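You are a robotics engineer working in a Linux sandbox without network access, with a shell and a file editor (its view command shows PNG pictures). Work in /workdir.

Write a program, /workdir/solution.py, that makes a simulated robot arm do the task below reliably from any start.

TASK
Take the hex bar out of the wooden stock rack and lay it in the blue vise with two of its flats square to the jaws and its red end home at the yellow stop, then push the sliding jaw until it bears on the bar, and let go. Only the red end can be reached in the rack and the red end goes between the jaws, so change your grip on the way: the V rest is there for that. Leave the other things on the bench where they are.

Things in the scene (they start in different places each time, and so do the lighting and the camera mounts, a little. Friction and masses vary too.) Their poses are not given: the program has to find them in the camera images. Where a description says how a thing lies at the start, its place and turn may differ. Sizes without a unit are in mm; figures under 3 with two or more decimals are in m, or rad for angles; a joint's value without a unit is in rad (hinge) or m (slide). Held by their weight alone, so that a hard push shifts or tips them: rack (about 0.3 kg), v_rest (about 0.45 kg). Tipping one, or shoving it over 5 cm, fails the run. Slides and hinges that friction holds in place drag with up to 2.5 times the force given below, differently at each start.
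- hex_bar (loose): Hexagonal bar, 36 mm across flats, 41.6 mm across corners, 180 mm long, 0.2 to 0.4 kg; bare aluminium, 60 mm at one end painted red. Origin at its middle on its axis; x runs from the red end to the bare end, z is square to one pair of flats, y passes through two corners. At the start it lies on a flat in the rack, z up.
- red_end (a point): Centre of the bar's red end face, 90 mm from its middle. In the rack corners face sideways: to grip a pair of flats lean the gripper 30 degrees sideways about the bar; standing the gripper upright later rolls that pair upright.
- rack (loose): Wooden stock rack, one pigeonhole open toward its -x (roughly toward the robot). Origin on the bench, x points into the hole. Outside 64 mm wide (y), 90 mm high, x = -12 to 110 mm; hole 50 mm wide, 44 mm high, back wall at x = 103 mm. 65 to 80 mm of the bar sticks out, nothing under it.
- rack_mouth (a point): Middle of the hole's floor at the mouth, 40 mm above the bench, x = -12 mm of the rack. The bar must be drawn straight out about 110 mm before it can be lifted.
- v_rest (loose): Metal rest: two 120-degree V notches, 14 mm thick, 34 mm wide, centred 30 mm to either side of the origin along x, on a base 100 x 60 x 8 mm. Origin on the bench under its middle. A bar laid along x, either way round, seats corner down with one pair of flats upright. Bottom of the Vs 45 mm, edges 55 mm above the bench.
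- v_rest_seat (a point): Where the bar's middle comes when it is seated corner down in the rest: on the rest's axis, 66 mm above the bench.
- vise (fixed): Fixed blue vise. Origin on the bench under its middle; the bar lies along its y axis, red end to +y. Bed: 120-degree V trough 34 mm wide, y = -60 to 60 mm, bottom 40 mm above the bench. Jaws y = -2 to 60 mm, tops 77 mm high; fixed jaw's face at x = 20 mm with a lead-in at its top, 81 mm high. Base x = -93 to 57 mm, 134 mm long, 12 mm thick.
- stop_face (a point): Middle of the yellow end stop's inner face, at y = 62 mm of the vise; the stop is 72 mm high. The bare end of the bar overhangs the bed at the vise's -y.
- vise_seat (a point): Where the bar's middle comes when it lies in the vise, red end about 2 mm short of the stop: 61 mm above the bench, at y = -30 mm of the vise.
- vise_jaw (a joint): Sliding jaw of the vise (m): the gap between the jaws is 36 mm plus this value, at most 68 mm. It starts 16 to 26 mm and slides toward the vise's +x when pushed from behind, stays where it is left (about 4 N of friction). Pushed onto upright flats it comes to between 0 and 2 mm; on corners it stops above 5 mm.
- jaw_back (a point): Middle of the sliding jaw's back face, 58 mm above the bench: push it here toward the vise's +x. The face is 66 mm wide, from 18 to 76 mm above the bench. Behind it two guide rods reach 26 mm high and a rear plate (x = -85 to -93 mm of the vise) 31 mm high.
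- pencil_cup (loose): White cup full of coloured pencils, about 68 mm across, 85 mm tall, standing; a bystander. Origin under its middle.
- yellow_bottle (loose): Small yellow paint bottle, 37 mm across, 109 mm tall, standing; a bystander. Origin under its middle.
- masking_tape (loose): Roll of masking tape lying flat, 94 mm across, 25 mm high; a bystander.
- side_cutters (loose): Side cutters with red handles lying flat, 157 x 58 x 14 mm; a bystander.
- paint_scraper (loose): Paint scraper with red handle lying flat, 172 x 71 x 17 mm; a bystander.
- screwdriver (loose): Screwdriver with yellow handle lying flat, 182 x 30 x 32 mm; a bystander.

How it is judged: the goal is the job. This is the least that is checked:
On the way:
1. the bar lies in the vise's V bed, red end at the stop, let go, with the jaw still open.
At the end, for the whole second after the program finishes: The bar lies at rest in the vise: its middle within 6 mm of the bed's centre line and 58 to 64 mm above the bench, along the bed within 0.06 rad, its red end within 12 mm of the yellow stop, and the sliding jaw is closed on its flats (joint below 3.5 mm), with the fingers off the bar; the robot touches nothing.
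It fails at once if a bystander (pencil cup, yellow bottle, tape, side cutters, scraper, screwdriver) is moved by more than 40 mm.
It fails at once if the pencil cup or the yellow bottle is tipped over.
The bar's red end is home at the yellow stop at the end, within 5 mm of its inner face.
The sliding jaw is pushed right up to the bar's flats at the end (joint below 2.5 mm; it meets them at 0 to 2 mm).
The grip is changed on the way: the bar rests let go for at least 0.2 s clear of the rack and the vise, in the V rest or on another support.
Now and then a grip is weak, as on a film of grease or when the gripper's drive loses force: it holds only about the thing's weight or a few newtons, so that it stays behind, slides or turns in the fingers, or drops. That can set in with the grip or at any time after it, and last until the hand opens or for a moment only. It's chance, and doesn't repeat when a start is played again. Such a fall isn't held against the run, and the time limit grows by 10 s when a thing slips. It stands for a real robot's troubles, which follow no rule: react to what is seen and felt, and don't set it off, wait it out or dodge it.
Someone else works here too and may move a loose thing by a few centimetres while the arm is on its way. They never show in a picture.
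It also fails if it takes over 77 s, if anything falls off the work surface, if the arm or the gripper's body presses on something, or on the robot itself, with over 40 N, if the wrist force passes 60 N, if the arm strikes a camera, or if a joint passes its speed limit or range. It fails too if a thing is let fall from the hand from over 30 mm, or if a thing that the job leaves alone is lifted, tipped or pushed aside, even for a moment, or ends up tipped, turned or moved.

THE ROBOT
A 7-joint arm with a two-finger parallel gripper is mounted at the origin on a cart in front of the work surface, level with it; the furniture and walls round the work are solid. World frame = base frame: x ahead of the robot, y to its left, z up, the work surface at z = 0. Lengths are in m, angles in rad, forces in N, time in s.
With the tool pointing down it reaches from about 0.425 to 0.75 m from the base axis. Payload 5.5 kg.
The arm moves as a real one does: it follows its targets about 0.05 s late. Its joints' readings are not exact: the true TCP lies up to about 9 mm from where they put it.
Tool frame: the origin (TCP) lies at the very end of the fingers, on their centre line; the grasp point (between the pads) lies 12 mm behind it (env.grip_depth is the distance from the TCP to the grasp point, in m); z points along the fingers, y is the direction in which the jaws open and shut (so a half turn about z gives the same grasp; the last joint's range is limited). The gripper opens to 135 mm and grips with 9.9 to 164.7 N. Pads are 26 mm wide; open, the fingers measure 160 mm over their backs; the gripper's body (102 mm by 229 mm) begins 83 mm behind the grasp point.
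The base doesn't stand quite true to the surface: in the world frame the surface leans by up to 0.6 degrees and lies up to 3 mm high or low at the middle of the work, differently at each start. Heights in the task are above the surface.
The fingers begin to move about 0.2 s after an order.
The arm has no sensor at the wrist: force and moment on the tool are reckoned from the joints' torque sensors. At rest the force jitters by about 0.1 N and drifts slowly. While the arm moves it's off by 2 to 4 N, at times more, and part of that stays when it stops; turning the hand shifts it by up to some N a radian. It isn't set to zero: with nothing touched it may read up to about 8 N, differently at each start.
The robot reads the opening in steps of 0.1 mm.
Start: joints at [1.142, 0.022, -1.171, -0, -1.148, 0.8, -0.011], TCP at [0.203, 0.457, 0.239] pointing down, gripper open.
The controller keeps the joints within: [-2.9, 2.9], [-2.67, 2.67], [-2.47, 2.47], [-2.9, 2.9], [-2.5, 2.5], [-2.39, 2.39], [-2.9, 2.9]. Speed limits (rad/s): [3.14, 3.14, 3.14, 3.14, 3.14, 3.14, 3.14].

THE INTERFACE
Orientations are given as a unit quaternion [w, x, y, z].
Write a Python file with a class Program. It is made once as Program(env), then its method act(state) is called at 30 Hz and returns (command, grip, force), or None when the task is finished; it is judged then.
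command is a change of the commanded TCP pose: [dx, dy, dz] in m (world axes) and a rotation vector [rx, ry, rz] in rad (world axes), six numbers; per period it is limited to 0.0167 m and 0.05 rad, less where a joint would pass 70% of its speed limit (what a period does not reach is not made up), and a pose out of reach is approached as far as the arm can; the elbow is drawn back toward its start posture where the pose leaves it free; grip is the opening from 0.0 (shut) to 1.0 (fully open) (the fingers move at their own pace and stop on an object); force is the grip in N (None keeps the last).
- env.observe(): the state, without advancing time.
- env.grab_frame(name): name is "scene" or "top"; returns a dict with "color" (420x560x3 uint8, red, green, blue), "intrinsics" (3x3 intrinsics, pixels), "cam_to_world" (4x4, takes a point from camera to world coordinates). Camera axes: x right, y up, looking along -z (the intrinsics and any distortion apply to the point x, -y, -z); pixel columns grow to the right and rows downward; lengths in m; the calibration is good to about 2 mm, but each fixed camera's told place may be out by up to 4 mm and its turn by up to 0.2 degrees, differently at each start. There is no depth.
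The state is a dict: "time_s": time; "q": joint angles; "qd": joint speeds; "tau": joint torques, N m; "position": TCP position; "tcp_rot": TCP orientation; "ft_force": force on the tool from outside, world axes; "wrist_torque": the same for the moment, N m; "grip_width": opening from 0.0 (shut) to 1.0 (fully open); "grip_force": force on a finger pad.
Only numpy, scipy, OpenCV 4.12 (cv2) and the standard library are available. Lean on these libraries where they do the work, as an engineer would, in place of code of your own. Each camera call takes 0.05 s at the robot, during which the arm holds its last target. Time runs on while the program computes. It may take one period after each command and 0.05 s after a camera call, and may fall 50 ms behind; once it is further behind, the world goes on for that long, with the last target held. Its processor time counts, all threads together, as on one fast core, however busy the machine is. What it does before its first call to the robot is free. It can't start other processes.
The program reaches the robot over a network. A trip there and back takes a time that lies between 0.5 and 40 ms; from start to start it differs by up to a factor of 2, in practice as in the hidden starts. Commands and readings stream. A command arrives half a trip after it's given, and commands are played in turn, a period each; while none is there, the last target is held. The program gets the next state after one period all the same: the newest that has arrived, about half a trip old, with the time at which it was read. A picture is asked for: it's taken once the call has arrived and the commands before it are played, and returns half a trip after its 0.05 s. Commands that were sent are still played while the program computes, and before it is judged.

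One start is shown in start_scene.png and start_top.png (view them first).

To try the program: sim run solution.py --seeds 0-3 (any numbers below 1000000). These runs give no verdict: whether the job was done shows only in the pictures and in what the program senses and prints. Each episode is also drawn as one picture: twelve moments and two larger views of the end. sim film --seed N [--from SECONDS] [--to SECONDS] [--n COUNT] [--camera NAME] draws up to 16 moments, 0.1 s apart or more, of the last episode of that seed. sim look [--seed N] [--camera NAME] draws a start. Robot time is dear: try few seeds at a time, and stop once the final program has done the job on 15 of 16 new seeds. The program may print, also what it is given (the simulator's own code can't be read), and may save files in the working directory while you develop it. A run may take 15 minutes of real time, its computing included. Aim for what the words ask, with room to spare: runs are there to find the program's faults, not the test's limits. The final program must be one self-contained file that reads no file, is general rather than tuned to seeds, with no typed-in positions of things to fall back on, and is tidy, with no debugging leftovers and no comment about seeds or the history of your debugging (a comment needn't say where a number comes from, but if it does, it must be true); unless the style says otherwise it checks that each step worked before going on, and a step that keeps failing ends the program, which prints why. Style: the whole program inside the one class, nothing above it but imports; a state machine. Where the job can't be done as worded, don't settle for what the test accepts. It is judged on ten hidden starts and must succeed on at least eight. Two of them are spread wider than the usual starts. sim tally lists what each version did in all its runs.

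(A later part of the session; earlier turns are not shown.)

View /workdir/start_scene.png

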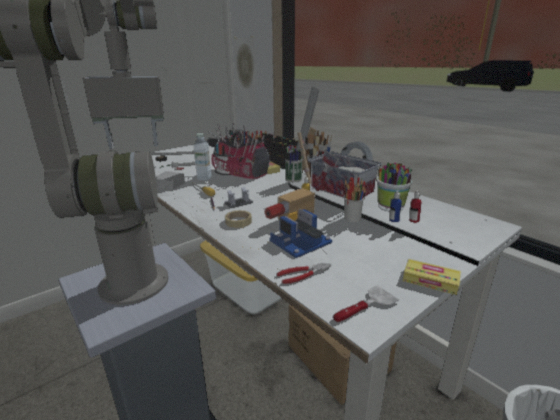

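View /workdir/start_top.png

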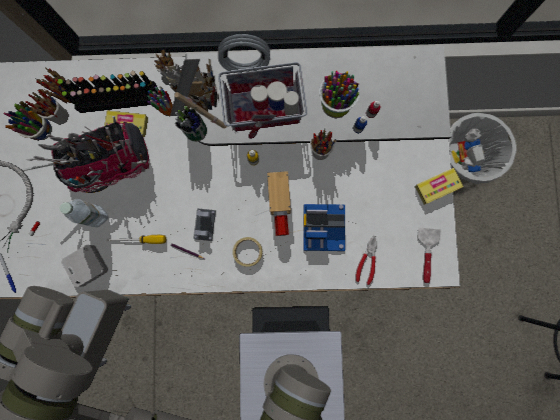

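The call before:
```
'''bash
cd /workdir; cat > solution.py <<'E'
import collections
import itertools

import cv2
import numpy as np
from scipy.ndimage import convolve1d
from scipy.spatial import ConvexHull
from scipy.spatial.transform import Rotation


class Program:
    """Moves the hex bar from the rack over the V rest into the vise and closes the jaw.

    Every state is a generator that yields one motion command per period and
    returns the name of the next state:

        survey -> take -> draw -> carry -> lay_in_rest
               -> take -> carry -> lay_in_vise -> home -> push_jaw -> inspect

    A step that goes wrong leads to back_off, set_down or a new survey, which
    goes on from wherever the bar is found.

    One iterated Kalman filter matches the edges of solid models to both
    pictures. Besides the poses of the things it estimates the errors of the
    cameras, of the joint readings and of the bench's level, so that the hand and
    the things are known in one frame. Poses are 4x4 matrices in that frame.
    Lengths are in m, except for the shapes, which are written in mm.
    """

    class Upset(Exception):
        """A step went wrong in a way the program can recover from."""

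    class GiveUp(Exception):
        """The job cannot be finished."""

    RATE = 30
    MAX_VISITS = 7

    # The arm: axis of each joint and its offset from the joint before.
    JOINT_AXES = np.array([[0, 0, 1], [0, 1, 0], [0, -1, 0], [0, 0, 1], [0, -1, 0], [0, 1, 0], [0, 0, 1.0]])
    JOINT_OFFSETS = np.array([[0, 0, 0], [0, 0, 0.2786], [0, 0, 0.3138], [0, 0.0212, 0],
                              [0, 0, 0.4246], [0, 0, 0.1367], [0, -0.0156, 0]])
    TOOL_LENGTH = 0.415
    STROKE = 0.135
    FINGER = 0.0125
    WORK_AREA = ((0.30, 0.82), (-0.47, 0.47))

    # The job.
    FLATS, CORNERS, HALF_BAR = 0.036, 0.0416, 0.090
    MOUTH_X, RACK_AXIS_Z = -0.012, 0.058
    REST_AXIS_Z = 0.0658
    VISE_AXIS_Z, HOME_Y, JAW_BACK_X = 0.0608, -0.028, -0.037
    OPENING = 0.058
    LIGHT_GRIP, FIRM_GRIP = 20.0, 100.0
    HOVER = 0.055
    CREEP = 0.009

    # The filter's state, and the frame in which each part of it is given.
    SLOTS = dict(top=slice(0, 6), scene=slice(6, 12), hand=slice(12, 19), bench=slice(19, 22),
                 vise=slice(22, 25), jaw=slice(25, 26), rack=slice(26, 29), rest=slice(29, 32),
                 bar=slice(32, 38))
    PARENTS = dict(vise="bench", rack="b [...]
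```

            if self.clutter_distance(line).min() < 0.04:
                continue
            if self.distance(np.c_[line, np.full(len(line), 0.006)]).min() < 0.045:
                continue
            if self.pose_cost([self.pose((*spot, 0.015)) @ turn], self.OPENING) < 2:
                return spot, heading, turn
        raise self.GiveUp("no free patch to set the bar down on")

    def viewpoint(self):
        """A pose from which the arm does not hide the thing in focus, or any of the bench."""
        if self.focus is None and not self.holding:
            return self.parked
        x, y = self.where(self.focus or "rest")[:2, 3]
        bearing = np.arctan2(y, x)
        bearing += -0.6 if bearing > (0.0 if self.holding else 0.25) else 0.6
        vector = self.ref.copy()
        vector[:3] = 0.45 * np.cos(bearing), 0.45 * np.sin(bearing), 0.14
        vector[3] = bearing + np.clip(vector[3] - bearing, -2.0, 2.0)
        vector[4:] *= self.holding
        while self.shortfall([self.to_pose(vector)], self.width(), self.holding) > 0 and vector[2] < 0.25:
            vector[2] += 0.02
        return self.to_pose(vector)

    def wrist_turn(self, hand):
        """Roughly the last joint's value for this pose."""
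        wrist = hand[:3, 3] - self.TOOL_LENGTH * hand[:3, 2]
        return self.wrap(np.arctan2(wrist[1], wrist[0]) - self.to_vector(hand)[3])

    def pose_cost(self, hands, opening):
        """Grows with the hand's tilt, with want of room and with leaving the arm's reach."""
        cost = 1.5 * np.arccos(min(-hands[0][2, 2], 1.0)) + 400 * self.shortfall(hands, opening)
        for hand in hands:
            wrist = hand[:3, 3] - self.TOOL_LENGTH * hand[:3, 2] - self.JOINT_OFFSETS[1]
            cost += 500 * max(np.linalg.norm(wrist) - 0.83, 0) + 30 * max(0.33 - np.hypot(*wrist[:2]), 0)
            cost += 100 * (abs(self.wrist_turn(hand)) > 2.65)
        return cost

    def shortfall(self, hands, opening, with_bar=False):
        """How much room is missing round the body and, given their opening, the fingers."""
        hands = np.array(hands)

        def placed(points):
            return (points @ hands[:, :3, :3].transpose(0, 2, 1) + hands[:, None, :3, 3]).reshape(-1, 3)

        body = placed(self.probes["body"])
        (_, x1), (y0, y1) = self.WORK_AREA
        outside = np.minimum(np.maximum(body[:, 0] - x1, np.maximum(y0 - body[:, 1], body[:, 1] - y1)),
                             np.minimum(0.25 - body[:, 2], body[:, 0] - 0.4))
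        missing = max(0.018 - self.distance(body).min(), 0.1 * outside.max(), 0.0)
        if opening is not None:
            finger = self.probes["finger"] + (0, opening / 2, 0)
            tips = placed(np.vstack([finger, finger * (1, -1, 1)]))
            height = self.apply(np.linalg.inv(self.where("bench")), tips)[:, 2]
            low = np.maximum(self.clutter_distance(tips[:, :2]) - 0.003, height - 0.026)
            missing = max(missing, 3 * (0.003 - min(self.distance(tips).min(), height.min())), 0.003 - low.min())
        if with_bar:
            axis = placed(self.apply(self.relative("hand", "bar"), np.outer(np.linspace(-0.08, 0.08, 9), (1, 0, 0))))
            missing = max(missing, 0.037 - min(self.distance(axis).min(), axis[:, 2].min() - 0.02))
        return missing

    def distance(self, points):
        """A lower bound of each point's distance from the things that stand on the bench."""
        nearest = np.full(len(points), np.inf)
        for name in self.found - {"bar", *self.ARM}:
            model, local = self.models[name], self.apply(np.linalg.inv(self.where(name)), points)
            planes = model["planes"]
            depth = np.maximum.reduceat(local @ planes[:, :3].T + planes[:, 3], model["starts"], axis=1)
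            nearest = np.minimum(nearest, depth.min(axis=1))
        return nearest

    def clutter_distance(self, xy):
        if not len(self.clutter):
            return np.full(len(xy), np.inf)
        return self.clutter_tree.query(xy)[0]

    def hand_at(self, target, seat, offset):
        """The hand's pose that puts the held bar at an offset from its seat."""
        return self.where(target) @ self.pose(offset) @ seat @ self.relative("bar", "hand")

    def shifted(self, offset):
        return self.pose(offset) @ self.where("hand")

    # ------------------------------------------------------------------ motion

    def to_vector(self, pose):
        """Position, yaw and tilt. The yaw is counted so that the last joint stays off its stops."""
        axis = np.cross((0, 0, -1), pose[:3, 2])
        tilt = axis / np.sinc(np.arccos(np.clip(-pose[2, 2], -1, 1)) / np.pi)
        level = self.pose(r=-tilt) @ pose
        bearing = np.arctan2(pose[1, 3], pose[0, 3])
        yaw = bearing + self.wrap(np.arctan2(-level[1, 0], -level[0, 0]) - bearing)
        return np.r_[pose[:3, 3], yaw, tilt[:2]]

    def to_pose(self, vector):
        return self.pose(vector[:3], (*vector[4:], 0)) @ self.pose(r=(0, 0, vector[3])) @ self.pose(r=(0, np.pi, 0))

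    def as_read(self, pose):
        """The vector that the joint readings show when the hand truly is at this pose."""
        true, read = self.where("hand"), self.links(self.state["q"])[-1]
        result = np.eye(4)
        result[:3, :3] = read[:3, :3] @ true[:3, :3].T @ pose[:3, :3]
        result[:3, 3] = pose[:3, 3] + read[:3, 3] - true[:3, 3]
        return self.to_vector(result)

    def step(self, ref, servo=True):
        """One period. A feedback trim works against the joints' stiction."""
        self.ref = ref
        self.trail.append(ref[:3])
        if servo:
            trail = np.array(self.trail)
            recent = np.vstack([np.linspace(a, b, 8) for a, b in zip(trail, np.vstack([trail[1:], trail[-1:]]))])
            errors = recent - self.state["position"]
            error = errors[np.linalg.norm(errors, axis=1).argmin()]
            self.trim += 0.2 * (np.clip(1.2 * error, -0.004, 0.004) - self.trim)
        else:
            self.trim *= 0.7
        goal = self.pose(self.trim) @ self.to_pose(ref)
        shift = goal[:3, 3] - self.sent[:3, 3]
        turn = Rotation.from_matrix(goal[:3, :3] @ self.sent[:3, :3].T).as_rotvec()
        shift *= min(1.0, 0.0165 / (np.linalg.norm(shift) + 1e-12))
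        turn *= min(1.0, 0.049 / (np.linalg.norm(turn) + 1e-12))
        self.sent[:3, :3] = self.pose(r=turn)[:3, :3] @ self.sent[:3, :3]
        self.sent[:3, 3] += shift
        yield np.r_[shift, turn]
        if self.holding and self.width() < self.FLATS - 0.006:
            self.holding = False
            raise self.Upset("the bar has slipped out of the fingers")

    def wait(self, seconds, guard=True):
        for _ in range(round(seconds * self.RATE)):
            yield from self.step(self.ref, servo=False)

    def stop(self):
        """Makes the pose the arm is at its target."""
        self.ref = self.to_vector(self.links(self.state["q"])[-1])
        self.trim[:] = 0
        self.trail.clear()

    def move(self, poses, speed, guard=True, settle=True):
        yield from self.follow_path([self.as_read(p) for p in poses], speed, guard, settle)

    def follow_path(self, vectors, speed, guard=True, settle=True):
        """Runs through the waypoints with rounded corners and waits for the arm to arrive."""
        path = np.array([self.ref, *vectors])
        legs = np.diff(path, axis=0)
        seconds = np.maximum(np.linalg.norm(legs[:, :3], axis=1) / speed, np.linalg.norm(legs[:, 3:], axis=1) / 1.0)
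        ticks = np.r_[0, np.cumsum(seconds * self.RATE + 1e-6)]
        ramp = int(np.clip(speed * 22, 2, 7))
        times = np.arange(1 - ramp, np.ceil(ticks[-1]) + ramp + 1)
        refs = np.column_stack([np.interp(times, ticks, column) for column in path.T])
        window = np.hanning(2 * ramp + 1)
        unloaded = np.mean(self.forces, axis=0)
        for ref in convolve1d(refs, window / window.sum(), axis=0, mode="nearest"):
            yield from self.step(ref)
            force = self.forces[-1]
            if guard and np.linalg.norm(force) > 20 and np.linalg.norm(force - unloaded) > 22:
                raise self.Upset("the hand has run into something")
        if settle:
            yield from self.settle()

    def settle(self):
        """Waits for the arm; what the controller has left undone is commanded again."""
        for _ in range(3):
            for tick in range(15):
                yield from self.step(self.ref)
                error = np.abs(self.to_vector(self.links(self.state["q"])[-1]) - self.ref)
                if tick >= 2 and error[:3].max() < 0.001 and error[3:].max() < 0.008:
                    return
            if error[:3].max() < 0.003 and error[3:].max() < 0.015:
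                return
            self.sent = self.links(self.state["q"])[-1]
            self.trim[:] = 0
        raise self.Upset("the arm does not reach its target")

    def travel(self, goal):
        """Goes to the goal on an arc round the base, as low as the things on the bench allow."""
        start, end = self.ref, self.as_read(goal)
        share = np.linspace(0, 1, 2 + int(np.abs(end - start)[:2].max() / 0.025 + np.abs(end - start)[3:].max() / 0.15))
        path = start + share[:, None] * (end - start)
        radius = np.interp(share, (0, 1), [np.hypot(*v[:2]) for v in (start, end)])
        bearing = np.interp(share, (0, 1), [np.arctan2(v[1], v[0]) for v in (start, end)])
        path[:, 0], path[:, 1] = radius * np.cos(bearing), radius * np.sin(bearing)
        poses = np.array([self.to_pose(v) for v in path])
        allowed = max(self.shortfall([p], self.width(), self.holding) for p in poses[[0, -1]])
        long_way = len(path) > 5
        for level in np.arange(0.0 if not long_way else 0.11, 0.26, 0.015):
            poses[:, 2, 3] = np.maximum(path[:, 2], level)
            lowered = self.pose((0, 0, -0.012 * long_way)) @ poses
            if self.shortfall(lowered, self.width(), self.holding) <= allowed * (not long_way) + 0.001:
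                break
        path[:, 2] = poses[:, 2, 3]
        yield from self.follow_path([*path, end], 0.33 if long_way else 0.2)

    def feel(self, goal, speed, threshold, unloaded=None):
        """Moves toward the goal until the force against the motion passes the threshold."""
        self.unloaded = np.mean(self.forces, axis=0) if unloaded is None else unloaded
        start, end = self.ref, self.as_read(goal)
        length = np.linalg.norm(end[:3] - start[:3]) + 1e-9
        direction = (end[:3] - start[:3]) / length
        ticks = int(length / speed * self.RATE) + 1
        for tick in range(1, ticks + 5):
            yield from self.step(start + (end - start) * min(tick / ticks, 1.0))
            change = self.forces[-1] - self.unloaded
            if -change @ direction > threshold or np.linalg.norm(change) > threshold + 25:
                self.stop()
                yield from self.wait(0.1)
                return True
        return False

    # ---------------------------------------------------------------- geometry

    @staticmethod
    def pose(p=(0, 0, 0), r=(0, 0, 0)):
        result = np.eye(4)
        result[:3, :3] = cv2.Rodrigues(np.array(r, float))[0]
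        result[:3, 3] = p
        return result

    @staticmethod
    def apply(pose, points):
        return points @ pose[:3, :3].T + pose[:3, 3]

    @staticmethod
    def wrap(angle):
        return (angle + np.pi) % (2 * np.pi) - np.pi

    def links(self, q):
        """The frames of the seven joints and of the tool."""
        frames = [np.eye(4)]
        for offset, axis, angle in zip(self.JOINT_OFFSETS, self.JOINT_AXES, q):
            frames.append(frames[-1] @ self.pose(offset, axis * angle))
        return frames[1:] + [frames[-1] @ self.pose((0, 0, self.TOOL_LENGTH))]

    def where(self, name, x=None, state=None):
        """The pose of a thing for a filter state and a robot state, by default the present ones."""
        x = self.x if x is None else x
        state = self.state if state is None else state
        if name in self.bystanders:
            return self.pose((*self.bystanders[name], 0))
        if name in ("hand", "forearm", "wrist"):
            return self.links(state["q"] + x[self.SLOTS["hand"]])[dict(hand=7, forearm=3, wrist=4)[name]]
        if name in ("left", "right"):
            half = state["grip_width"] * self.STROKE / (2 if name == "left" else -2)
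            return self.where("hand", x, state) @ self.pose((0, half, 0))
        value = x[self.SLOTS[name]]
        if name == "bench":
            middle = np.array([np.mean(self.WORK_AREA[0]), 0, 0])
            return self.pose(middle + (0, 0, value[0]), (*value[1:], 0)) @ self.pose(-middle)
        if name == "bar":
            return self.where(self.support, x, state) @ self.anchor @ self.pose(value[:3], value[3:]) @ self.bar_offset
        if name == "jaw":
            return self.where("vise", x, state) @ self.pose((-value[0], 0, 0))
        return self.where("bench", x, state) @ self.pose((*value[:2], 0), (0, 0, value[2]))

    def relative(self, frame, name):
        return np.linalg.inv(self.where(frame)) @ self.where(name)

    # ------------------------------------------------------------------ models

    @staticmethod
    def solid(parts, plain=(), creases=False):
        """A body of convex parts. The edges of the plain ones are not matched to pictures.

        A row of the edge table is a point, the edge's direction and the normals of its faces.
        """
        planes, edges = [], []
        corners = [np.asarray(part, float) / 1000 for part in (*parts, *plain)]
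        for index, points in enumerate(corners):
            faces = ConvexHull(points).equations
            faces = faces[np.unique(faces.round(5) + 0.0, axis=0, return_index=True)[1]]
            planes.append(faces)
            on_face = np.abs(points @ faces[:, :3].T + faces[:, 3]) < 1e-6
            seams = np.abs(faces[:, 3]) < 1e-6
            seams &= np.abs(faces[:, 2]) < 0.5
            for i, j in itertools.combinations(range(len(faces) if index < len(parts) else 0), 2):
                ends = points[on_face[:, i] & on_face[:, j]]
                if len(ends) == 2 and (len(parts) == 1 or not (seams[i] or seams[j])):
                    length = np.linalg.norm(ends[1] - ends[0])
                    count = int(length / 0.005) if length > 0.009 else 0
                    for point in np.linspace(*ends, count + 2)[1:-1]:
                        edges.append([point, (ends[1] - ends[0]) / length, faces[i, :3], faces[j, :3]])
        return dict(corners=corners, faces=planes, planes=np.vstack(planes), creases=creases,
                    starts=np.cumsum([0] + [len(p) for p in planes[:-1]]), edges=np.reshape(edges, (-1, 4, 3)))

    def build_models(self):
        def box(x, y, z):
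            return np.array(list(itertools.product(x, y, z)), float)

        def prism(radius, ends, axis, sides=8):
            ring = np.arange(sides) * 2 * np.pi / sides
            points = [(radius * np.cos(a), radius * np.sin(a), end) for a in ring for end in ends]
            return np.roll(points, axis - 2, axis=1)

        def trough(ends, z, width, thickness):
            """The two halves of a 120-degree V that runs along x."""
            rise = width * np.tan(np.pi / 6)
            section = ((0, 0), (width, rise), (width + thickness / 2, rise - 0.866 * thickness),
                       (0, -thickness / 0.866))
            return [np.array([(end, side * u, z + v) for end in ends for u, v in section]) for side in (1, -1)]

        casing = [(i * (20.6 + 13.8 * np.cos(a)), j * (100.7 + 13.8 * np.sin(a)), z)
                  for i in (1, -1) for j in (1, -1) for a in np.linspace(0, np.pi / 2, 4) for z in (-233, -110.5)]
        return dict(
            vise=self.solid([box((-93, 57), (-67, 67), (2, 13)), box((26, 46.5), (-2, 60), (12, 76)),
                             box((-16, 16), (62, 68), (40, 71)),
                             *[half[:, [1, 0, 2]] for half in trough((-61, 61), 40, 18.5, 6)]],
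                            [box((-16, 16), (-60, 66), (12, 38)), box((-93, -85), (-4, 62), (12, 33)),
                             box((19, 28), (-3, 61), (40, 82))]),
            jaw=self.solid([box((-36.5, -21), (-2, 60), (18, 76))], [box((-21, -15), (-4, 62), (40, 78))]),
            rack=self.solid([box((-12, 110), (-32, 32), (1, 90))], creases=True),
            rest=self.solid([box((-50, 50), (-30, 30), (1, 8)), *trough((-36.5, -23.5), 45, 16.5, 4),
                             *trough((23.5, 36.5), 45, 16.5, 4)],
                            [box((x - 7, x + 7), (-15, 15), (8, 44)) for x in (-30, 30)]),
            bar=self.solid([prism(20.785, (-90, -30), 0, 6), prism(20.785, (-30, 90), 0, 6)], creases=True),
            hand=self.solid([casing], [box((-70, -34), (-20, 20), (-135, -85)), prism(38, (-450, -233), 2),
                                       box((-30, 30), (-114, 114), (-110, -94))]),
            left=self.solid([box((-13, 13), (0, 12), (-90, 0))]),
            right=self.solid([box((-13, 13), (-12, 0), (-90, 0))]),
            forearm=self.solid([], [box((-60, 60), (-60, 60), (-60, 400)), prism(68, (-95, 95), 1) + (0, 0, 425)]),
            wrist=self.solid([], [box((-45, 45), (-90, -30), (0, 137)), prism(52, (-135, 20), 1) + (0, 0, 137)]),
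            cup=self.solid([], [prism(37, (0, 85), 2), prism(44, (85, 150), 2)]),
            bottle=self.solid([], [prism(20, (0, 110), 2)]))

    @staticmethod
    def build_probes():
        """Points of the hand that need room, and for each thing where its colours show from above."""
        def grid(x, y, z, nx, ny):
            return np.array([(a, b, z) for a in np.linspace(*x, nx) for b in np.linspace(*y, ny)]) / 1000

        def border(x, y, z):
            return np.vstack([grid(x, y, z, 5, 2), grid(x, np.multiply(y, 0.6), z, 2, 3)])

        def ring(radius, z, count=12):
            return np.array([(radius * np.cos(a), radius * np.sin(a), z)
                             for a in np.arange(count) * 2 * np.pi / count]) / 1000

        return dict(
            body=np.vstack([grid((-35, 35), (-114, 114), -95, 4, 11), grid((-68, -52), (-18, 18), -88, 2, 2),
                            *[grid((-35, 35), (-114, 114), z, 3, 2) for z in (-125, -160, -195, -230)]]),
            finger=np.vstack([grid((-13, 13), (0, 12.5), z, 3, 2) for z in (0, -25, -55)]),
            vise=[("blue", 1, np.vstack([grid((-87, -30), (-45, -15), 12, 4, 3), grid((32, 51), (-45, -15), 12, 2, 3),
                                         grid((-88, -68), (-62, 62), 12, 2, 5)])),
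                  ("dark", 1, grid((-11, 11), (-54, 54), 47, 2, 7)), ("yellow", 0.5, grid((-8, 8), (65, 65), 72, 3, 1)),
                  ("blue", -1, border((-100, 64), (-75, 75), 6))],
            rack=[("wood", 1, grid((-7, 105), (-27, 27), 90, 7, 4)), ("wood", -0.7, border((-19, 117), (-39, 39), 90)),
                  ("red", 0.2, grid((-65, -45), (-8, 8), 76, 3, 2))],
            rest=[("dark", 1, np.vstack([grid((-45, 45), (-25, 25), 8, 7, 2), grid((-12, 12), (-12, 12), 8, 3, 3)])),
                  ("light", 0.6, grid((-30, 30), (-11, 11), 50, 2, 3)), ("dark", -0.7, border((-56, 56), (-36, 36), 4))],
            red_end=[("red", 1, grid((-25, 25), (-14, 14), 50, 6, 4)), ("red", -1, border((-37, 37), (-27, 27), 50))],
            cup=[("pencil", 1, np.vstack([ring(10, 120, 5), ring(22, 120)])), ("pencil", -1, ring(55, 120))],
            bottle=[("yellow", 1, ring(13, 80)), ("yellow", -2, ring(30, 70)), ("light", 0.3, ring(2, 105, 3))])

    # ---------------------------------------------------------------- pictures

    def pictures(self):
        frames = [dict(self.env.grab_frame(name), name=name) for name in ("top", "scene")]
        self.state = self.env.observe()
        return [self.prepare(frame, self.state) for frame in frames]

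    def prepare(self, frame, state):
        """Adds the gradients and how well each pixel fits each colour, relative to the bench's white."""
        image = frame["color"].astype(np.float32)
        frame.update(state=state, gx=cv2.Scharr(image, -1, 1, 0, scale=1 / 32),
                     gy=cv2.Scharr(image, -1, 0, 1, scale=1 / 32))
        bench = np.mgrid[0.4:0.75:0.02, -0.35:0.35:0.02, 0:1].reshape(3, -1).T
        white = np.percentile(self.sample(image, self.project(frame, bench)[None])[0], 75, axis=0)
        r, g, b = cv2.split((cv2.GaussianBlur(image, (0, 0), 0.6) + 1) / white.astype(np.float32))

        def ramp(value, zero, one):
            return np.clip((value - zero) / (one - zero), 0, 1)

        frame["red"] = ramp(np.maximum(g, b) / r, 0.68, 0.52) * ramp(b / g, 0.55, 0.7)
        if frame["name"] == "top":
            brightest = np.maximum(np.maximum(r, g), b)
            grey = ramp(np.minimum(np.minimum(r, g), b) / brightest, 0.65, 0.8)
            frame.update(
                blue=ramp(r / b, 0.75, 0.6), coloured=1 - grey,
                yellow=ramp(b / g, 0.62, 0.45) * ramp(g / r, 0.55, 0.7) * ramp(r, 0.3, 0.45),
                wood=(ramp(b / r, 0.85, 0.72) * ramp(b / r, 0.3, 0.42) * ramp(g / r, 0.55, 0.68)
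                      * ramp(g / r, 1.12, 1.02) * ramp(r, 0.4, 0.6)),
                dark=grey * ramp(brightest, 0.7, 0.45), light=grey * ramp(brightest, 0.5, 0.75),
                pencil=ramp(g, 0.6, 0.4) * ramp(b / r, 0.95, 0.75))
        return frame

    @staticmethod
    def sample(image, pixels):
        return cv2.remap(image, pixels.astype(np.float32), None, cv2.INTER_LINEAR)

    def camera(self, frame, x=None):
        error = (self.x if x is None else x)[self.SLOTS[frame["name"]]]
        return frame["cam_to_world"] @ self.pose(error[:3], error[3:])

    def project(self, frame, points, x=None):
        matrix = frame["intrinsics"] @ np.diag([1, -1, -1]) @ np.linalg.inv(self.camera(frame, x))[:3]
        rays = points @ matrix[:, :3].T + matrix[:, 3]
        return rays[..., :2] / rays[..., 2:]

    def hidden(self, frame, points, names=None):
        """Which points a known body hides from the camera."""
        eye, pixels = self.camera(frame)[:3, 3], self.project(frame, points)
        result = np.zeros(len(points), bool)
        u, v = pixels.T.copy()
        for name in self.found if names is None else names:
            pose, model = self.where(name, state=frame["state"]), self.models[name]
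            spans = np.split(self.project(frame, self.apply(pose, np.vstack(model["corners"]))),
                             np.cumsum([len(c) for c in model["corners"]])[:-1])
            for span, faces in zip(spans, model["faces"]):
                (u0, v0), (u1, v1) = span.min(axis=0), span.max(axis=0)
                near = np.flatnonzero((u > u0) & (u < u1) & (v > v0) & (v < v1) & ~result)
                if len(near):
                    planes = faces @ np.linalg.inv(pose)
                    height = points[near] @ planes[:, :3].T + planes[:, 3] + 0.0003
                    climb = planes[:, :3] @ eye + planes[:, 3] + 0.0003 - height
                    crossing = -height / np.where(np.abs(climb) < 1e-9, 1e-9, climb)
                    result[near] = (np.where(climb < 0, crossing, 0.001).max(axis=1)
                                    < np.where(climb >= 0, crossing, 1.0).min(axis=1))
        return result

    def outline(self, group, frame):
        """The visible edge points of some bodies: by body in its own frame, as pixels, and their normals."""
        eye, owners, local, world = self.camera(frame)[:3, 3], [], [], []
        for name in group:
            pose, model = self.where(name, state=frame["state"]), self.models[name]
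            edges = model["edges"]
            view = self.apply(np.linalg.inv(pose), eye) - edges[:, 0]
            first, second = np.einsum("ij,ikj->ki", view, edges[:, 2:]) > 0
            edges = edges[first | second if model["creases"] else first != second]
            owners += [name] * len(edges)
            local.append(edges[:, 0])
            world.append(self.apply(pose, np.stack([edges[:, 0], edges[:, 0] + 0.005 * edges[:, 1]], axis=1)))
        owners, local, world = np.array(owners), np.vstack(local), np.vstack(world)
        pixels = self.project(frame, world)
        along = pixels[:, 1] - pixels[:, 0]
        length = np.linalg.norm(along, axis=1)
        inside = ((pixels[:, 0] > 8) & (pixels[:, 0] < np.subtract(frame["color"].shape[1::-1], 8))).all(axis=1)
        keep = inside & (length > 0.5) & ~self.hidden(frame, world[:, 0])
        normals = along[keep, ::-1] * (1, -1) / length[keep, None]
        return [(name, local[keep & (owners == name)]) for name in group], pixels[keep, 0], normals

    def contrast(self, frame, pixels, normals):
        """The colour gradient along each row's normal at that row's pixels."""
        normals = normals[:, None, None].astype(np.float32)
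        gradient = self.sample(frame["gx"], pixels) * normals[..., 0] + self.sample(frame["gy"], pixels) * normals[..., 1]
        return np.linalg.norm(gradient, axis=2)

    def slide(self, frame, pixels, normals, reach):
        """How well an outline matches for every whole-pixel shift within reach."""
        shifts = np.mgrid[-reach:reach + 1, -reach:reach + 1].reshape(2, -1).T
        contrast = self.contrast(frame, pixels[:, None] + shifts, normals)
        return shifts, np.mean(contrast / (contrast + 25), axis=0)

    def match(self, frame, pixels, normals, reach):
        """The offset of the likeliest picture edge along each normal, and its weight."""
        offsets = np.arange(-reach - 1, reach + 1.01, 0.5)
        profile = self.contrast(frame, pixels[:, None] + offsets[:, None] * normals[:, None], normals)
        inner = profile[:, 2:-2]
        peaks = (inner >= profile[:, 1:-3]) & (inner >= profile[:, 3:-1]) & (inner > 6)
        merit = peaks * np.sqrt(inner) * np.exp(-0.5 * (offsets[2:-2] / reach) ** 2)
        best, rows = merit.argmax(axis=1), np.arange(len(pixels))
        before, peak, after = profile[rows, best], profile[rows, best + 2], profile[rows, best + 4]
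        fine = np.clip(0.5 * (before - after) / np.minimum(before - 2 * peak + after, -1e-6), -0.5, 0.5)
        return offsets[best + 2] + fine, peaks.any(axis=1) * peak / (peak + 20)

    # -------------------------------------------------------------- the filter

    def assume(self, name, value, sigma):
        slot = self.SLOTS[name]
        self.x[slot] = value
        self.cov[slot, :] = self.cov[:, slot] = 0
        self.cov[slot, slot] = np.diag(np.square(sigma))

    def unknowns(self, name):
        """The entries of the filter's state that a thing's pose depends on."""
        parent = self.support if name == "bar" else self.PARENTS.get(name)
        own = set(range(len(self.x))[self.SLOTS.get(name, slice(0))])
        return own | self.unknowns(parent) if parent else own

    def fit(self, groups, frames, reach=4):
        """Updates the filter from the outlines of groups of bodies, found within reach pixels."""
        views = []
        for frame, group in itertools.product(frames, groups):
            points, pixels, normals = self.outline(group, frame)
            if len(pixels) >= 15:
                shifts, scores = self.slide(frame, pixels, normals, reach)
                shift = shifts[np.argmax(scores - 0.001 * np.sum(shifts ** 2, axis=1))]
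                unknowns = set().union(*map(self.unknowns, (frame["name"], *group)))
                views.append((frame, points, normals, shift, unknowns))

        def predict(frame, points, x):
            placed = [self.apply(self.where(name, x, frame["state"]), p) for name, p in points if len(p)]
            return self.project(frame, np.vstack(placed), x)

        jacobians = []
        for frame, points, normals, _, unknowns in views:
            pixels, jacobian = predict(frame, points, self.x), np.zeros((len(normals), len(self.x)))
            for k in unknowns:
                nudged = predict(frame, points, self.x + 1e-5 * np.eye(len(self.x))[k])
                jacobian[:, k] = np.sum((nudged - pixels) * normals, axis=1) / 1e-5
            jacobians.append(jacobian)
        prior, prior_information = self.x.copy(), np.linalg.inv(self.cov)
        for shifted, window, tolerance in ((1, 2.0, 1.5), (0, 1.5, 0.8), (0, 1.5, 0.6), (0, 1.5, 0.6)):
            information, pull = prior_information.copy(), prior_information @ (prior - self.x)
            for (frame, points, normals, shift, _), jacobian in zip(views, jacobians):
                pixels = predict(frame, points, self.x)
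                offset, weight = self.match(frame, pixels + shifted * shift, normals, window)
                weight = (weight / (1 + (offset / tolerance) ** 2))[:, None]
                # The points of one outline share a small error of place and of size.
                shared = np.c_[0.2 * normals, 0.02 * np.sum((pixels - pixels.mean(axis=0)) * normals, axis=1)]
                weighted = weight * jacobian
                weighted -= weight * shared @ np.linalg.solve(shared.T @ (weight * shared) + np.eye(3),
                                                              shared.T @ weighted)
                information += jacobian.T @ weighted
                pull += weighted.T @ (offset + shifted * normals @ shift)
            self.x = self.x + np.linalg.solve(information, pull)
        self.cov = np.linalg.inv(information)

    # ----------------------------------------------------------- finding things

    def search(self, frame, name, near=None, yaws=(0.0,)):
        """The place and yaw on the bench where a thing's colours fit best, and that fit."""
        probes = self.probes[name]

        def rate(places, angles, probes):
            scores = np.zeros((len(angles), len(places)))
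            for (row, angle), (colour, weight, points) in itertools.product(enumerate(angles), probes):
                world = np.c_[places, np.zeros(len(places))][:, None] + self.apply(self.pose(r=(0, 0, angle)), points)
                scores[row] += weight * self.sample(frame[colour], self.project(frame, world)).mean(axis=1)
            return scores / sum(max(weight, 0) for _, weight, _ in probes)

        (x0, x1), (y0, y1) = self.WORK_AREA
        places = np.mgrid[x0:x1:0.007, y0:y1:0.007].reshape(2, -1).T
        if near is not None:
            places = places[np.linalg.norm(places - near, axis=1) < 0.09]
        places = places[np.argsort(-rate(places, yaws[::5], probes[:1]).max(axis=0))[:700]]
        yaws = np.array(yaws)
        for _ in range(2):
            scores = rate(places, yaws, probes)
            row, column = np.unravel_index(scores.argmax(), scores.shape)
            best = np.r_[places[column], yaws[row]]
            places = best[:2] + np.mgrid[-4:5, -4:5].reshape(2, -1).T * 0.0015
            yaws = best[2] + np.radians(np.arange(-9, 10, 3) if len(yaws) > 1 else [0])
        return best, scores.max()

    def find_bystanders(self, frame):
        """Places the two tall bystanders, as far as the arm lets them be seen."""
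        for name in ("cup", "bottle"):
            place, score = self.search(frame, name, self.bystanders.get(name))
            points = self.probes[name][1][2] + (*place[:2], 0)
            if score > (0.75 if name == "cup" else 0.4) and not self.hidden(frame, points, self.ARM).any():
                self.bystanders[name] = place[:2]
                self.found.add(name)

    def find_clutter(self, frame):
        """Notes the coloured spots on the bench that belong to no modelled thing."""
        (x0, x1), (y0, y1) = self.WORK_AREA
        points = np.mgrid[x0:x1:0.005, y0:y1:0.005, 0.012:0.013].reshape(3, -1).T
        points = points[self.sample(frame["coloured"], self.project(frame, points)[None])[0] > 0.5]
        for shift in ((0, 0, 0), (0.007, 0, 0), (-0.007, 0, 0), (0, 0.007, 0), (0, -0.007, 0)):
            points = points[~self.hidden(frame, points + shift)]
        unseen = self.hidden(frame, np.c_[self.clutter, np.zeros(len(self.clutter))])
        self.clutter = np.vstack([self.clutter[unseen], points[:, :2]])
        self.clutter_tree = KDTree(self.clutter)

    def find_fixture(self, name, frames):
        """Finds the vise, rack or rest: anywhere at first, later near where it was."""
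        slot = self.SLOTS[name]
        if name not in self.found:
            place, score = self.search(frames[0], name, yaws=np.radians(np.arange(0, 360, 12)))
            if score < 0.45:
                raise self.GiveUp(f"the {name} is not to be seen")
            self.assume(name, place, (0.008, 0.008, 0.1))
            self.found.add(name)
            if name == "vise":
                self.assume("jaw", 0.021, [0.004])
                self.found.add("jaw")
            self.fit([(name,)], frames[:1], reach=2)
        elif name != "vise":
            old, before = (self.x.copy(), self.cov.copy()), self.support_for((name,), frames)
            place, score = self.search(frames[0], name, self.x[slot][:2],
                                       self.x[slot][2] + np.radians(np.arange(-48, 49, 12)))
            self.assume(name, place, (0.008, 0.008, 0.1))
            self.fit([(name,)], frames[:1], reach=2)
            if score < 0.35 or self.support_for((name,), frames) < before:
                self.x, self.cov = old

    def support_for(self, group, frames):
        """How much the pictures' edges speak for the present outline of some bodies."""
        total = 0.0
        for frame in frames:
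            _, pixels, normals = self.outline(group, frame)
            if len(pixels):
                offset, weight = self.match(frame, pixels, normals, 2.0)
                total += np.sum(weight * (np.abs(offset) < 0.8) - 0.2)
        return total

    def has_moved(self, group, frames):
        """Whether the pictures speak against the bodies still being where they were."""
        here = elsewhere = count = 0.0
        for frame in frames:
            _, pixels, normals = self.outline(group, frame)
            if len(pixels) >= 20:
                shifts, scores = self.slide(frame, pixels[::2], normals[::2], 16)
                distance = np.abs(shifts).max(axis=1)
                here += len(pixels) * scores[distance <= 1].max()
                elsewhere += len(pixels) * scores[distance > 2].max()
                count += len(pixels)
        return count > 0 and elsewhere > 1.05 * here

    def follow(self, name, frames):
        """Follows a loose thing that may have been dragged; returns how far it went."""
        slot = self.SLOTS[name]
        before = self.x[slot].copy()
        if self.has_moved((name,), frames):
            self.find_fixture(name, frames)
        else:
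            self.cov[slot, slot] += np.diag(np.square((0.002, 0.002, 0.02)))
            self.fit([(name,)], frames, reach=2)
        return np.linalg.norm((self.x[slot] - before)[:2])

    def rate_bars(self, poses, frames):
        """The evidence for each of many poses of the bar: its two sides, and red where it should be."""
        poses = np.array(poses)
        middle, axis = poses[:, None, :3, 3], poses[:, None, :3, 0]
        stations = np.linspace(-0.084, 0.084, 15)[:, None]
        spots = np.arange(-0.1125, -0.005, 0.005)[:, None]
        painted = np.abs(spots[:, 0] + 0.06) < 0.03
        others, total = self.found - {"bar"}, np.zeros(len(poses))
        for frame in frames:
            view = self.camera(frame)[:3, 3] - middle
            view /= np.linalg.norm(view, axis=2, keepdims=True)
            side = np.cross(axis, view)
            side *= 0.0195 / np.linalg.norm(side, axis=2, keepdims=True)
            points = np.hstack([middle + stations * axis + side, middle + stations * axis - side,
                                middle + spots * axis + 0.019 * view])
            seen = ~self.hidden(frame, points.reshape(-1, 3), others).reshape(len(poses), -1)
            pixels, count = self.project(frame, points), 2 * len(stations)
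            across = pixels[:, 0] - pixels[:, len(stations)]
            along = pixels[:, 1] - pixels[:, 0]
            normals = along[:, ::-1] * (1, -1) / np.linalg.norm(along, axis=1, keepdims=True)
            contrast = self.contrast(frame, pixels[:, :count], normals)
            red = self.sample(frame["red"], pixels[:, count:])
            evidence = np.hstack([contrast / (contrast + 15) - 0.3, np.where(painted, 2 * red - 1, -red)])
            total += np.sum(evidence * seen, axis=1)
        return total

    def see_held_bar(self, frames):
        """Measures the bar in the hand; true if it has slid or turned there."""
        self.hold_bar(self.relative("hand", "bar"))
        held, hand = self.relative("hand", "bar"), self.where("hand")
        pivot, along = self.pivot(held), self.grip_point(held)
        slides = [s for s in np.arange(-8, 9) * 0.006 if abs(along - s) < self.HALF_BAR + 0.01]
        changes = list(itertools.product(np.radians(np.arange(-100, 101, 2.5)), slides))
        turned = {a: self.pose(pivot, (0, a, 0)) @ self.pose(-pivot) @ held for a, _ in changes[::len(slides)]}
        options = np.array([turned[a] for a, _ in changes])
        options[:, :3, 3] += options[:, :3, 0] * np.array(changes)[:, 1:]
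        scores = self.rate_bars(hand @ options, frames)
        slight = (np.abs(changes) < (0.05, 0.007)).all(axis=1)
        slipped = scores.max() > scores[slight].max() + 3.0
        if slipped:
            angle, slide = changes[scores.argmax()]
            self.say(f"the bar has turned {np.degrees(angle):.0f} degrees and slid {slide * 1000:.0f} mm in the hand")
            self.hold_bar(options[scores.argmax()])
        self.fit([("bar",)], frames, reach=1)
        return slipped

    def find_bar(self, frames):
        """Finds the loose bar: in one of its three seats, flat on the bench, or propped up."""
        corner_down = self.pose(r=(np.pi / 2, 0, 0))
        options = dict(rack=[self.pose((x, y, self.RACK_AXIS_Z))
                             for x in np.arange(-0.03, 0.016, 0.003) for y in (-0.003, 0, 0.003)])
        if "bar" in self.found:
            options["rest"] = [self.pose((x, 0, self.REST_AXIS_Z), (0, 0, a)) @ corner_down
                               for x in np.arange(-0.036, 0.037, 0.003) for a in (0, np.pi)]
            options["vise"] = [self.pose((0, self.HOME_Y - y, self.VISE_AXIS_Z), (0, 0, -np.pi / 2)) @ corner_down
                               for y in np.arange(0, 0.033, 0.002)]
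            options["bench"] = self.loose_bars(frames[0])
        best = (-np.inf, None, None)
        for support, poses in options.items():
            poses = np.array(poses)
            scores = self.rate_bars(self.where(support) @ poses, frames)
            if support == "bench":
                scores -= np.where(poses[:, 2, 3] < self.FLATS / 2 + 0.001, 2.0, 5.0)
            best = max(best, (scores.max(), support, poses[scores.argmax()]), key=lambda b: b[0])
        score, support, pose = best
        if score < 6:
            raise self.GiveUp("the bar is not to be seen")
        self.put_bar(support, pose)
        if support == "bench" and self.depth_in_rack() > 0:
            self.put_bar("rack", self.relative("rack", "bar"))
        elif support == "bench" and pose[2, 3] > self.FLATS / 2 + 0.001:
            def support_when_rolled(roll):
                self.put_bar("bench", pose @ self.pose(r=(roll, 0, 0)))
                return self.support_for(("bar",), frames)

            self.put_bar("bench", pose @ self.pose(r=(max(np.radians([0, 15, 30, 45]), key=support_when_rolled), 0, 0)))
        elif support == "bench":
            self.assume("bar", 0.0, (0.004, 0.004, 0.0005, 0.005, 0.005, 0.06))

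    def loose_bars(self, frame):
        """Poses on or above the bench that put the red end where the top camera sees it."""
        place, _ = self.search(frame, "red_end", yaws=np.radians(np.arange(0, 180, 10)))
        to_bench = np.linalg.inv(self.where("bench"))
        eye, seen = self.apply(to_bench, np.array([self.camera(frame)[:3, 3], (*place[:2], 0.05)]))
        heights, yaws, pitches = np.meshgrid(np.arange(self.FLATS / 2, 0.115, 0.006),
                                             place[2] + np.radians([a + b for a in (0, 180) for b in range(-9, 10, 3)]),
                                             np.radians(np.arange(-48, 49, 4)))
        red = eye + (seen - eye) * ((heights.ravel() - eye[2]) / (seen[2] - eye[2]))[:, None]
        poses = np.tile(np.eye(4), (len(red), 1, 1))
        poses[:, :3, :3] = Rotation.from_euler("ZY", np.c_[yaws.ravel(), pitches.ravel()]).as_matrix()
        poses[:, :3, 3] = red + 0.06 * poses[:, :3, 0]
        lowest = poses[:, 2, 3] - self.HALF_BAR * np.abs(poses[:, 2, 0])
        return poses[(lowest > 0.011) & (poses[:, 2, 3] < 0.115)]
E
sed -i 's/from scipy.spatial import ConvexHull/from scipy.spatial import ConvexHull, KDTree/' solution.py
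cat > devtail.py <<'E'

import pickle, time, os
Base = Program
class Program(Base):
    INJECT = None
    def __init__(s, env):
        Base.__init__(s, env); s.log=[]; s.shots=[]; s.msgs=[]; s.id='%d'%(time.time()*1000); s.inj={}
    def say(s, t):
        s.msgs.append((s.state['time_s'], t)); Base.say(s, t)
    def snap(s):
        return {k:(getattr(s,k).copy() if hasattr(getattr(s,k),'copy') else getattr(s,k)) for k in 'x cov found bystanders clutter support anchor bar_offset holding regripped focus ref'.split()}
    def pictures(s):
        F=Base.pictures(s)
        s.shots.append(dict(frames=[{k:f[k] for k in('color','intrinsics','cam_to_world','name')} for f in F],state=s.state,snap=s.snap(),msg=s.msgs[-1][1])); s.pending=True
        return F
    def has_moved(s,g,F):
        r=Base.has_moved(s,g,F); return r
    def act(s, st):
        try: r=Base.act(s, st)
        except Exception:
            import traceback; traceback.print_exc(); print(traceback.format_exc()); r=None
        if getattr(s,'pending',0): s.shots[-1]['after']=s.snap(); s.pending=False
        s.log.append((st,s.ref.copy(),s.trim.copy(),s.opening,s.force))
        if r is not None and s.INJECT: r=s.INJECT(r)
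        if r is None or (st['time_s']>75.5 and not s.inj.get('saved')):
            s.inj['saved']=1
            pickle.dump((s.log,s.shots,s.msgs),open('/workdir/data/r%s.pkl'%s.id,'wb')); print('LOG',s.id)
        return r
E
cat > off.py <<'E'
import pickle,cv2,numpy as np,time,sys
from solution import Program
np.set_printoptions(precision=4,suppress=True,linewidth=170)
def draw(s,f,names,c,h=50,z=6):
    u0=np.round(s.project(f,np.array(c))).astype(int)-h
    im=cv2.copyMakeBorder(f['color'][:,:,::-1],200,200,200,200,0)[u0[1]+200:u0[1]+200+2*h,u0[0]+200:u0[0]+200+2*h]
    im=cv2.resize((255*(im/225).clip(0,1)**.7).astype('u1'),None,fx=z,fy=z,interpolation=cv2.INTER_CUBIC)
    for nm in names:
        if nm in s.found:
            if len(s.models[nm]['edges']): U=s.outline((nm,),f)[1]
            else: U=s.project(f,s.apply(s.where(nm),np.vstack(s.models[nm]['corners'])))
            for u in U: cv2.circle(im,tuple(np.round((u-u0+.5)*z-.5).astype(int)),1,(255,0,255) if nm=='bar' else (0,255,0),-1)
    return im
def restore(shot,key='snap'):
    p=Program(None)
    for k,v in shot[key].items(): setattr(p,k,v.copy() if hasattr(v,'copy') else v)
    from scipy.spatial import KDTree
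    p.clutter_tree=KDTree(p.clutter)
    p.state=shot['state']; return p,[p.prepare(dict(f),p.state) for f in shot['frames']]
class Env:
    def __init__(s,fr,st): s.fr,s.st=fr,st
    def grab_frame(s,n): return s.fr[n][0]
    def observe(s): return s.st
E
cat > t6.py <<'E'
from off import *
L=[]
for i in range(8):
    fr,st=pickle.load(open(f'data/s{i}.pkl','rb')); p=Program(Env(fr,st)); t=time.time(); p.act(st); print(time.time()-t,p.bystanders,len(p.clutter))
    t=time.time(); g=p.plan_grip(); print(time.time()-t,p.to_vector(p.where('bar')@g),g[0,3],p.grip_cost(g),p.relative('rack','bar')[:3,3])
    F=p.pictures(); L.append(draw(p,F[1],['cup','bottle'],[.7,0,.07],60,4))
cv2.imwrite('z.png',np.vstack([np.hstack(L[:4]),np.hstack(L[4:])]))
E
OMP_NUM_THREADS=1 python3 t6.py
```

View /workdir/z.png

```text
  0.0 s  survey
  0.0 s  the bar lies in or on the rack
  0.0 s  take
1.5317678451538086 {'cup': array([ 0.731, -0.127]), 'bottle': array([0.71 , 0.129])} 611
0.5155720710754395 [ 0.4455 -0.2428  0.0514 -0.0715 -0.5188  0.0413] -0.052 1.6412698969067907 [-0.0011  0.0002  0.058 ]
  0.0 s  survey
  0.0 s  the bar lies in or on the rack
  0.0 s  take
2.2341432571411133 {'cup': array([ 0.6485, -0.0235]), 'bottle': array([0.696 , 0.1555])} 633
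0.8587243556976318 [ 0.5674  0.0653  0.0502  0.0765  0.0218 -0.2438] -0.04977336436670929 1.8229608916334397 [0.0075 0.0013 0.058 ]
  0.0 s  survey
  0.0 s  the bar lies in or on the rack
  0.0 s  take
1.659510850906372 {'cup': array([0.707, 0.122]), 'bottle': array([ 0.7365, -0.113 ])} 821
0.6088273525238037 [ 0.5771  0.2187  0.0535  0.0807 -0.5118 -0.0422] -0.052 1.8892218018571387 [ 0.0051 -0.0015  0.058 ]
  0.0 s  survey
  0.0 s  the bar lies in or on the rack
  0.0 s  take
1.6026198863983154 {'cup': array([0.713, 0.121]), 'bottle': array([ 0.689, -0.096])} 802
0.6089534759521484 [ 0.4866  0.0016  0.0506 -0.2522 -0.5081  0.1268] -0.052 1.8548175517431713 [0.0053 0.0015 0.058 ]
  0.0 s  survey
  0.0 s  the bar lies in or on the rack
  0.0 s  take
1.6952412128448486 {'cup': array([ 0.713 , -0.1325]), 'bottle': array([0.6795, 0.1445])} 623
0.7325215339660645 [ 0.5349  0.3342  0.0524 -0.4899  0.4617 -0.2426] -0.052 2.4364165397544677 [ 0.0078 -0.0003  0.058 ]
  0.0 s  survey
  0.0 s  the bar lies in or on the rack
  0.0 s  take
1.7810146808624268 {'cup': array([0.7015, 0.142 ]), 'bottle': array([ 0.693, -0.173])} 807
0.7238047122955322 [ 0.4492 -0.1689  0.0502  0.096  -0.5159 -0.0498] -0.052 2.472959119146503 [0.007  0.0013 0.058 ]
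  0.0 s  survey
  0.0 s  the bar lies in or on the rack
  0.0 s  take
1.894425630569458 {'cup': array([0.629, 0.275]), 'bottle': array([ 0.71 , -0.148])} 435
0.735858678817749 [ 0.4277 -0.2067  0.0531  0.1631  0.5189  0.0898] -0.052 2.59279969273115 [0.0073 0.0005 0.0581]
  0.0 s  survey
  0.0 s  the bar lies in or on the rack
  0.0 s  take
1.636953353881836 {'cup': array([ 0.706 , -0.1425]), 'bottle': array([0.724, 0.142])} 625
0.6788597106933594 [ 0.5207 -0.1944  0.0497 -0.3983 -0.566  -0.0069] -0.04977336436670929 3.1377339447555723 [ 0.0031 -0.0002  0.058 ]
```

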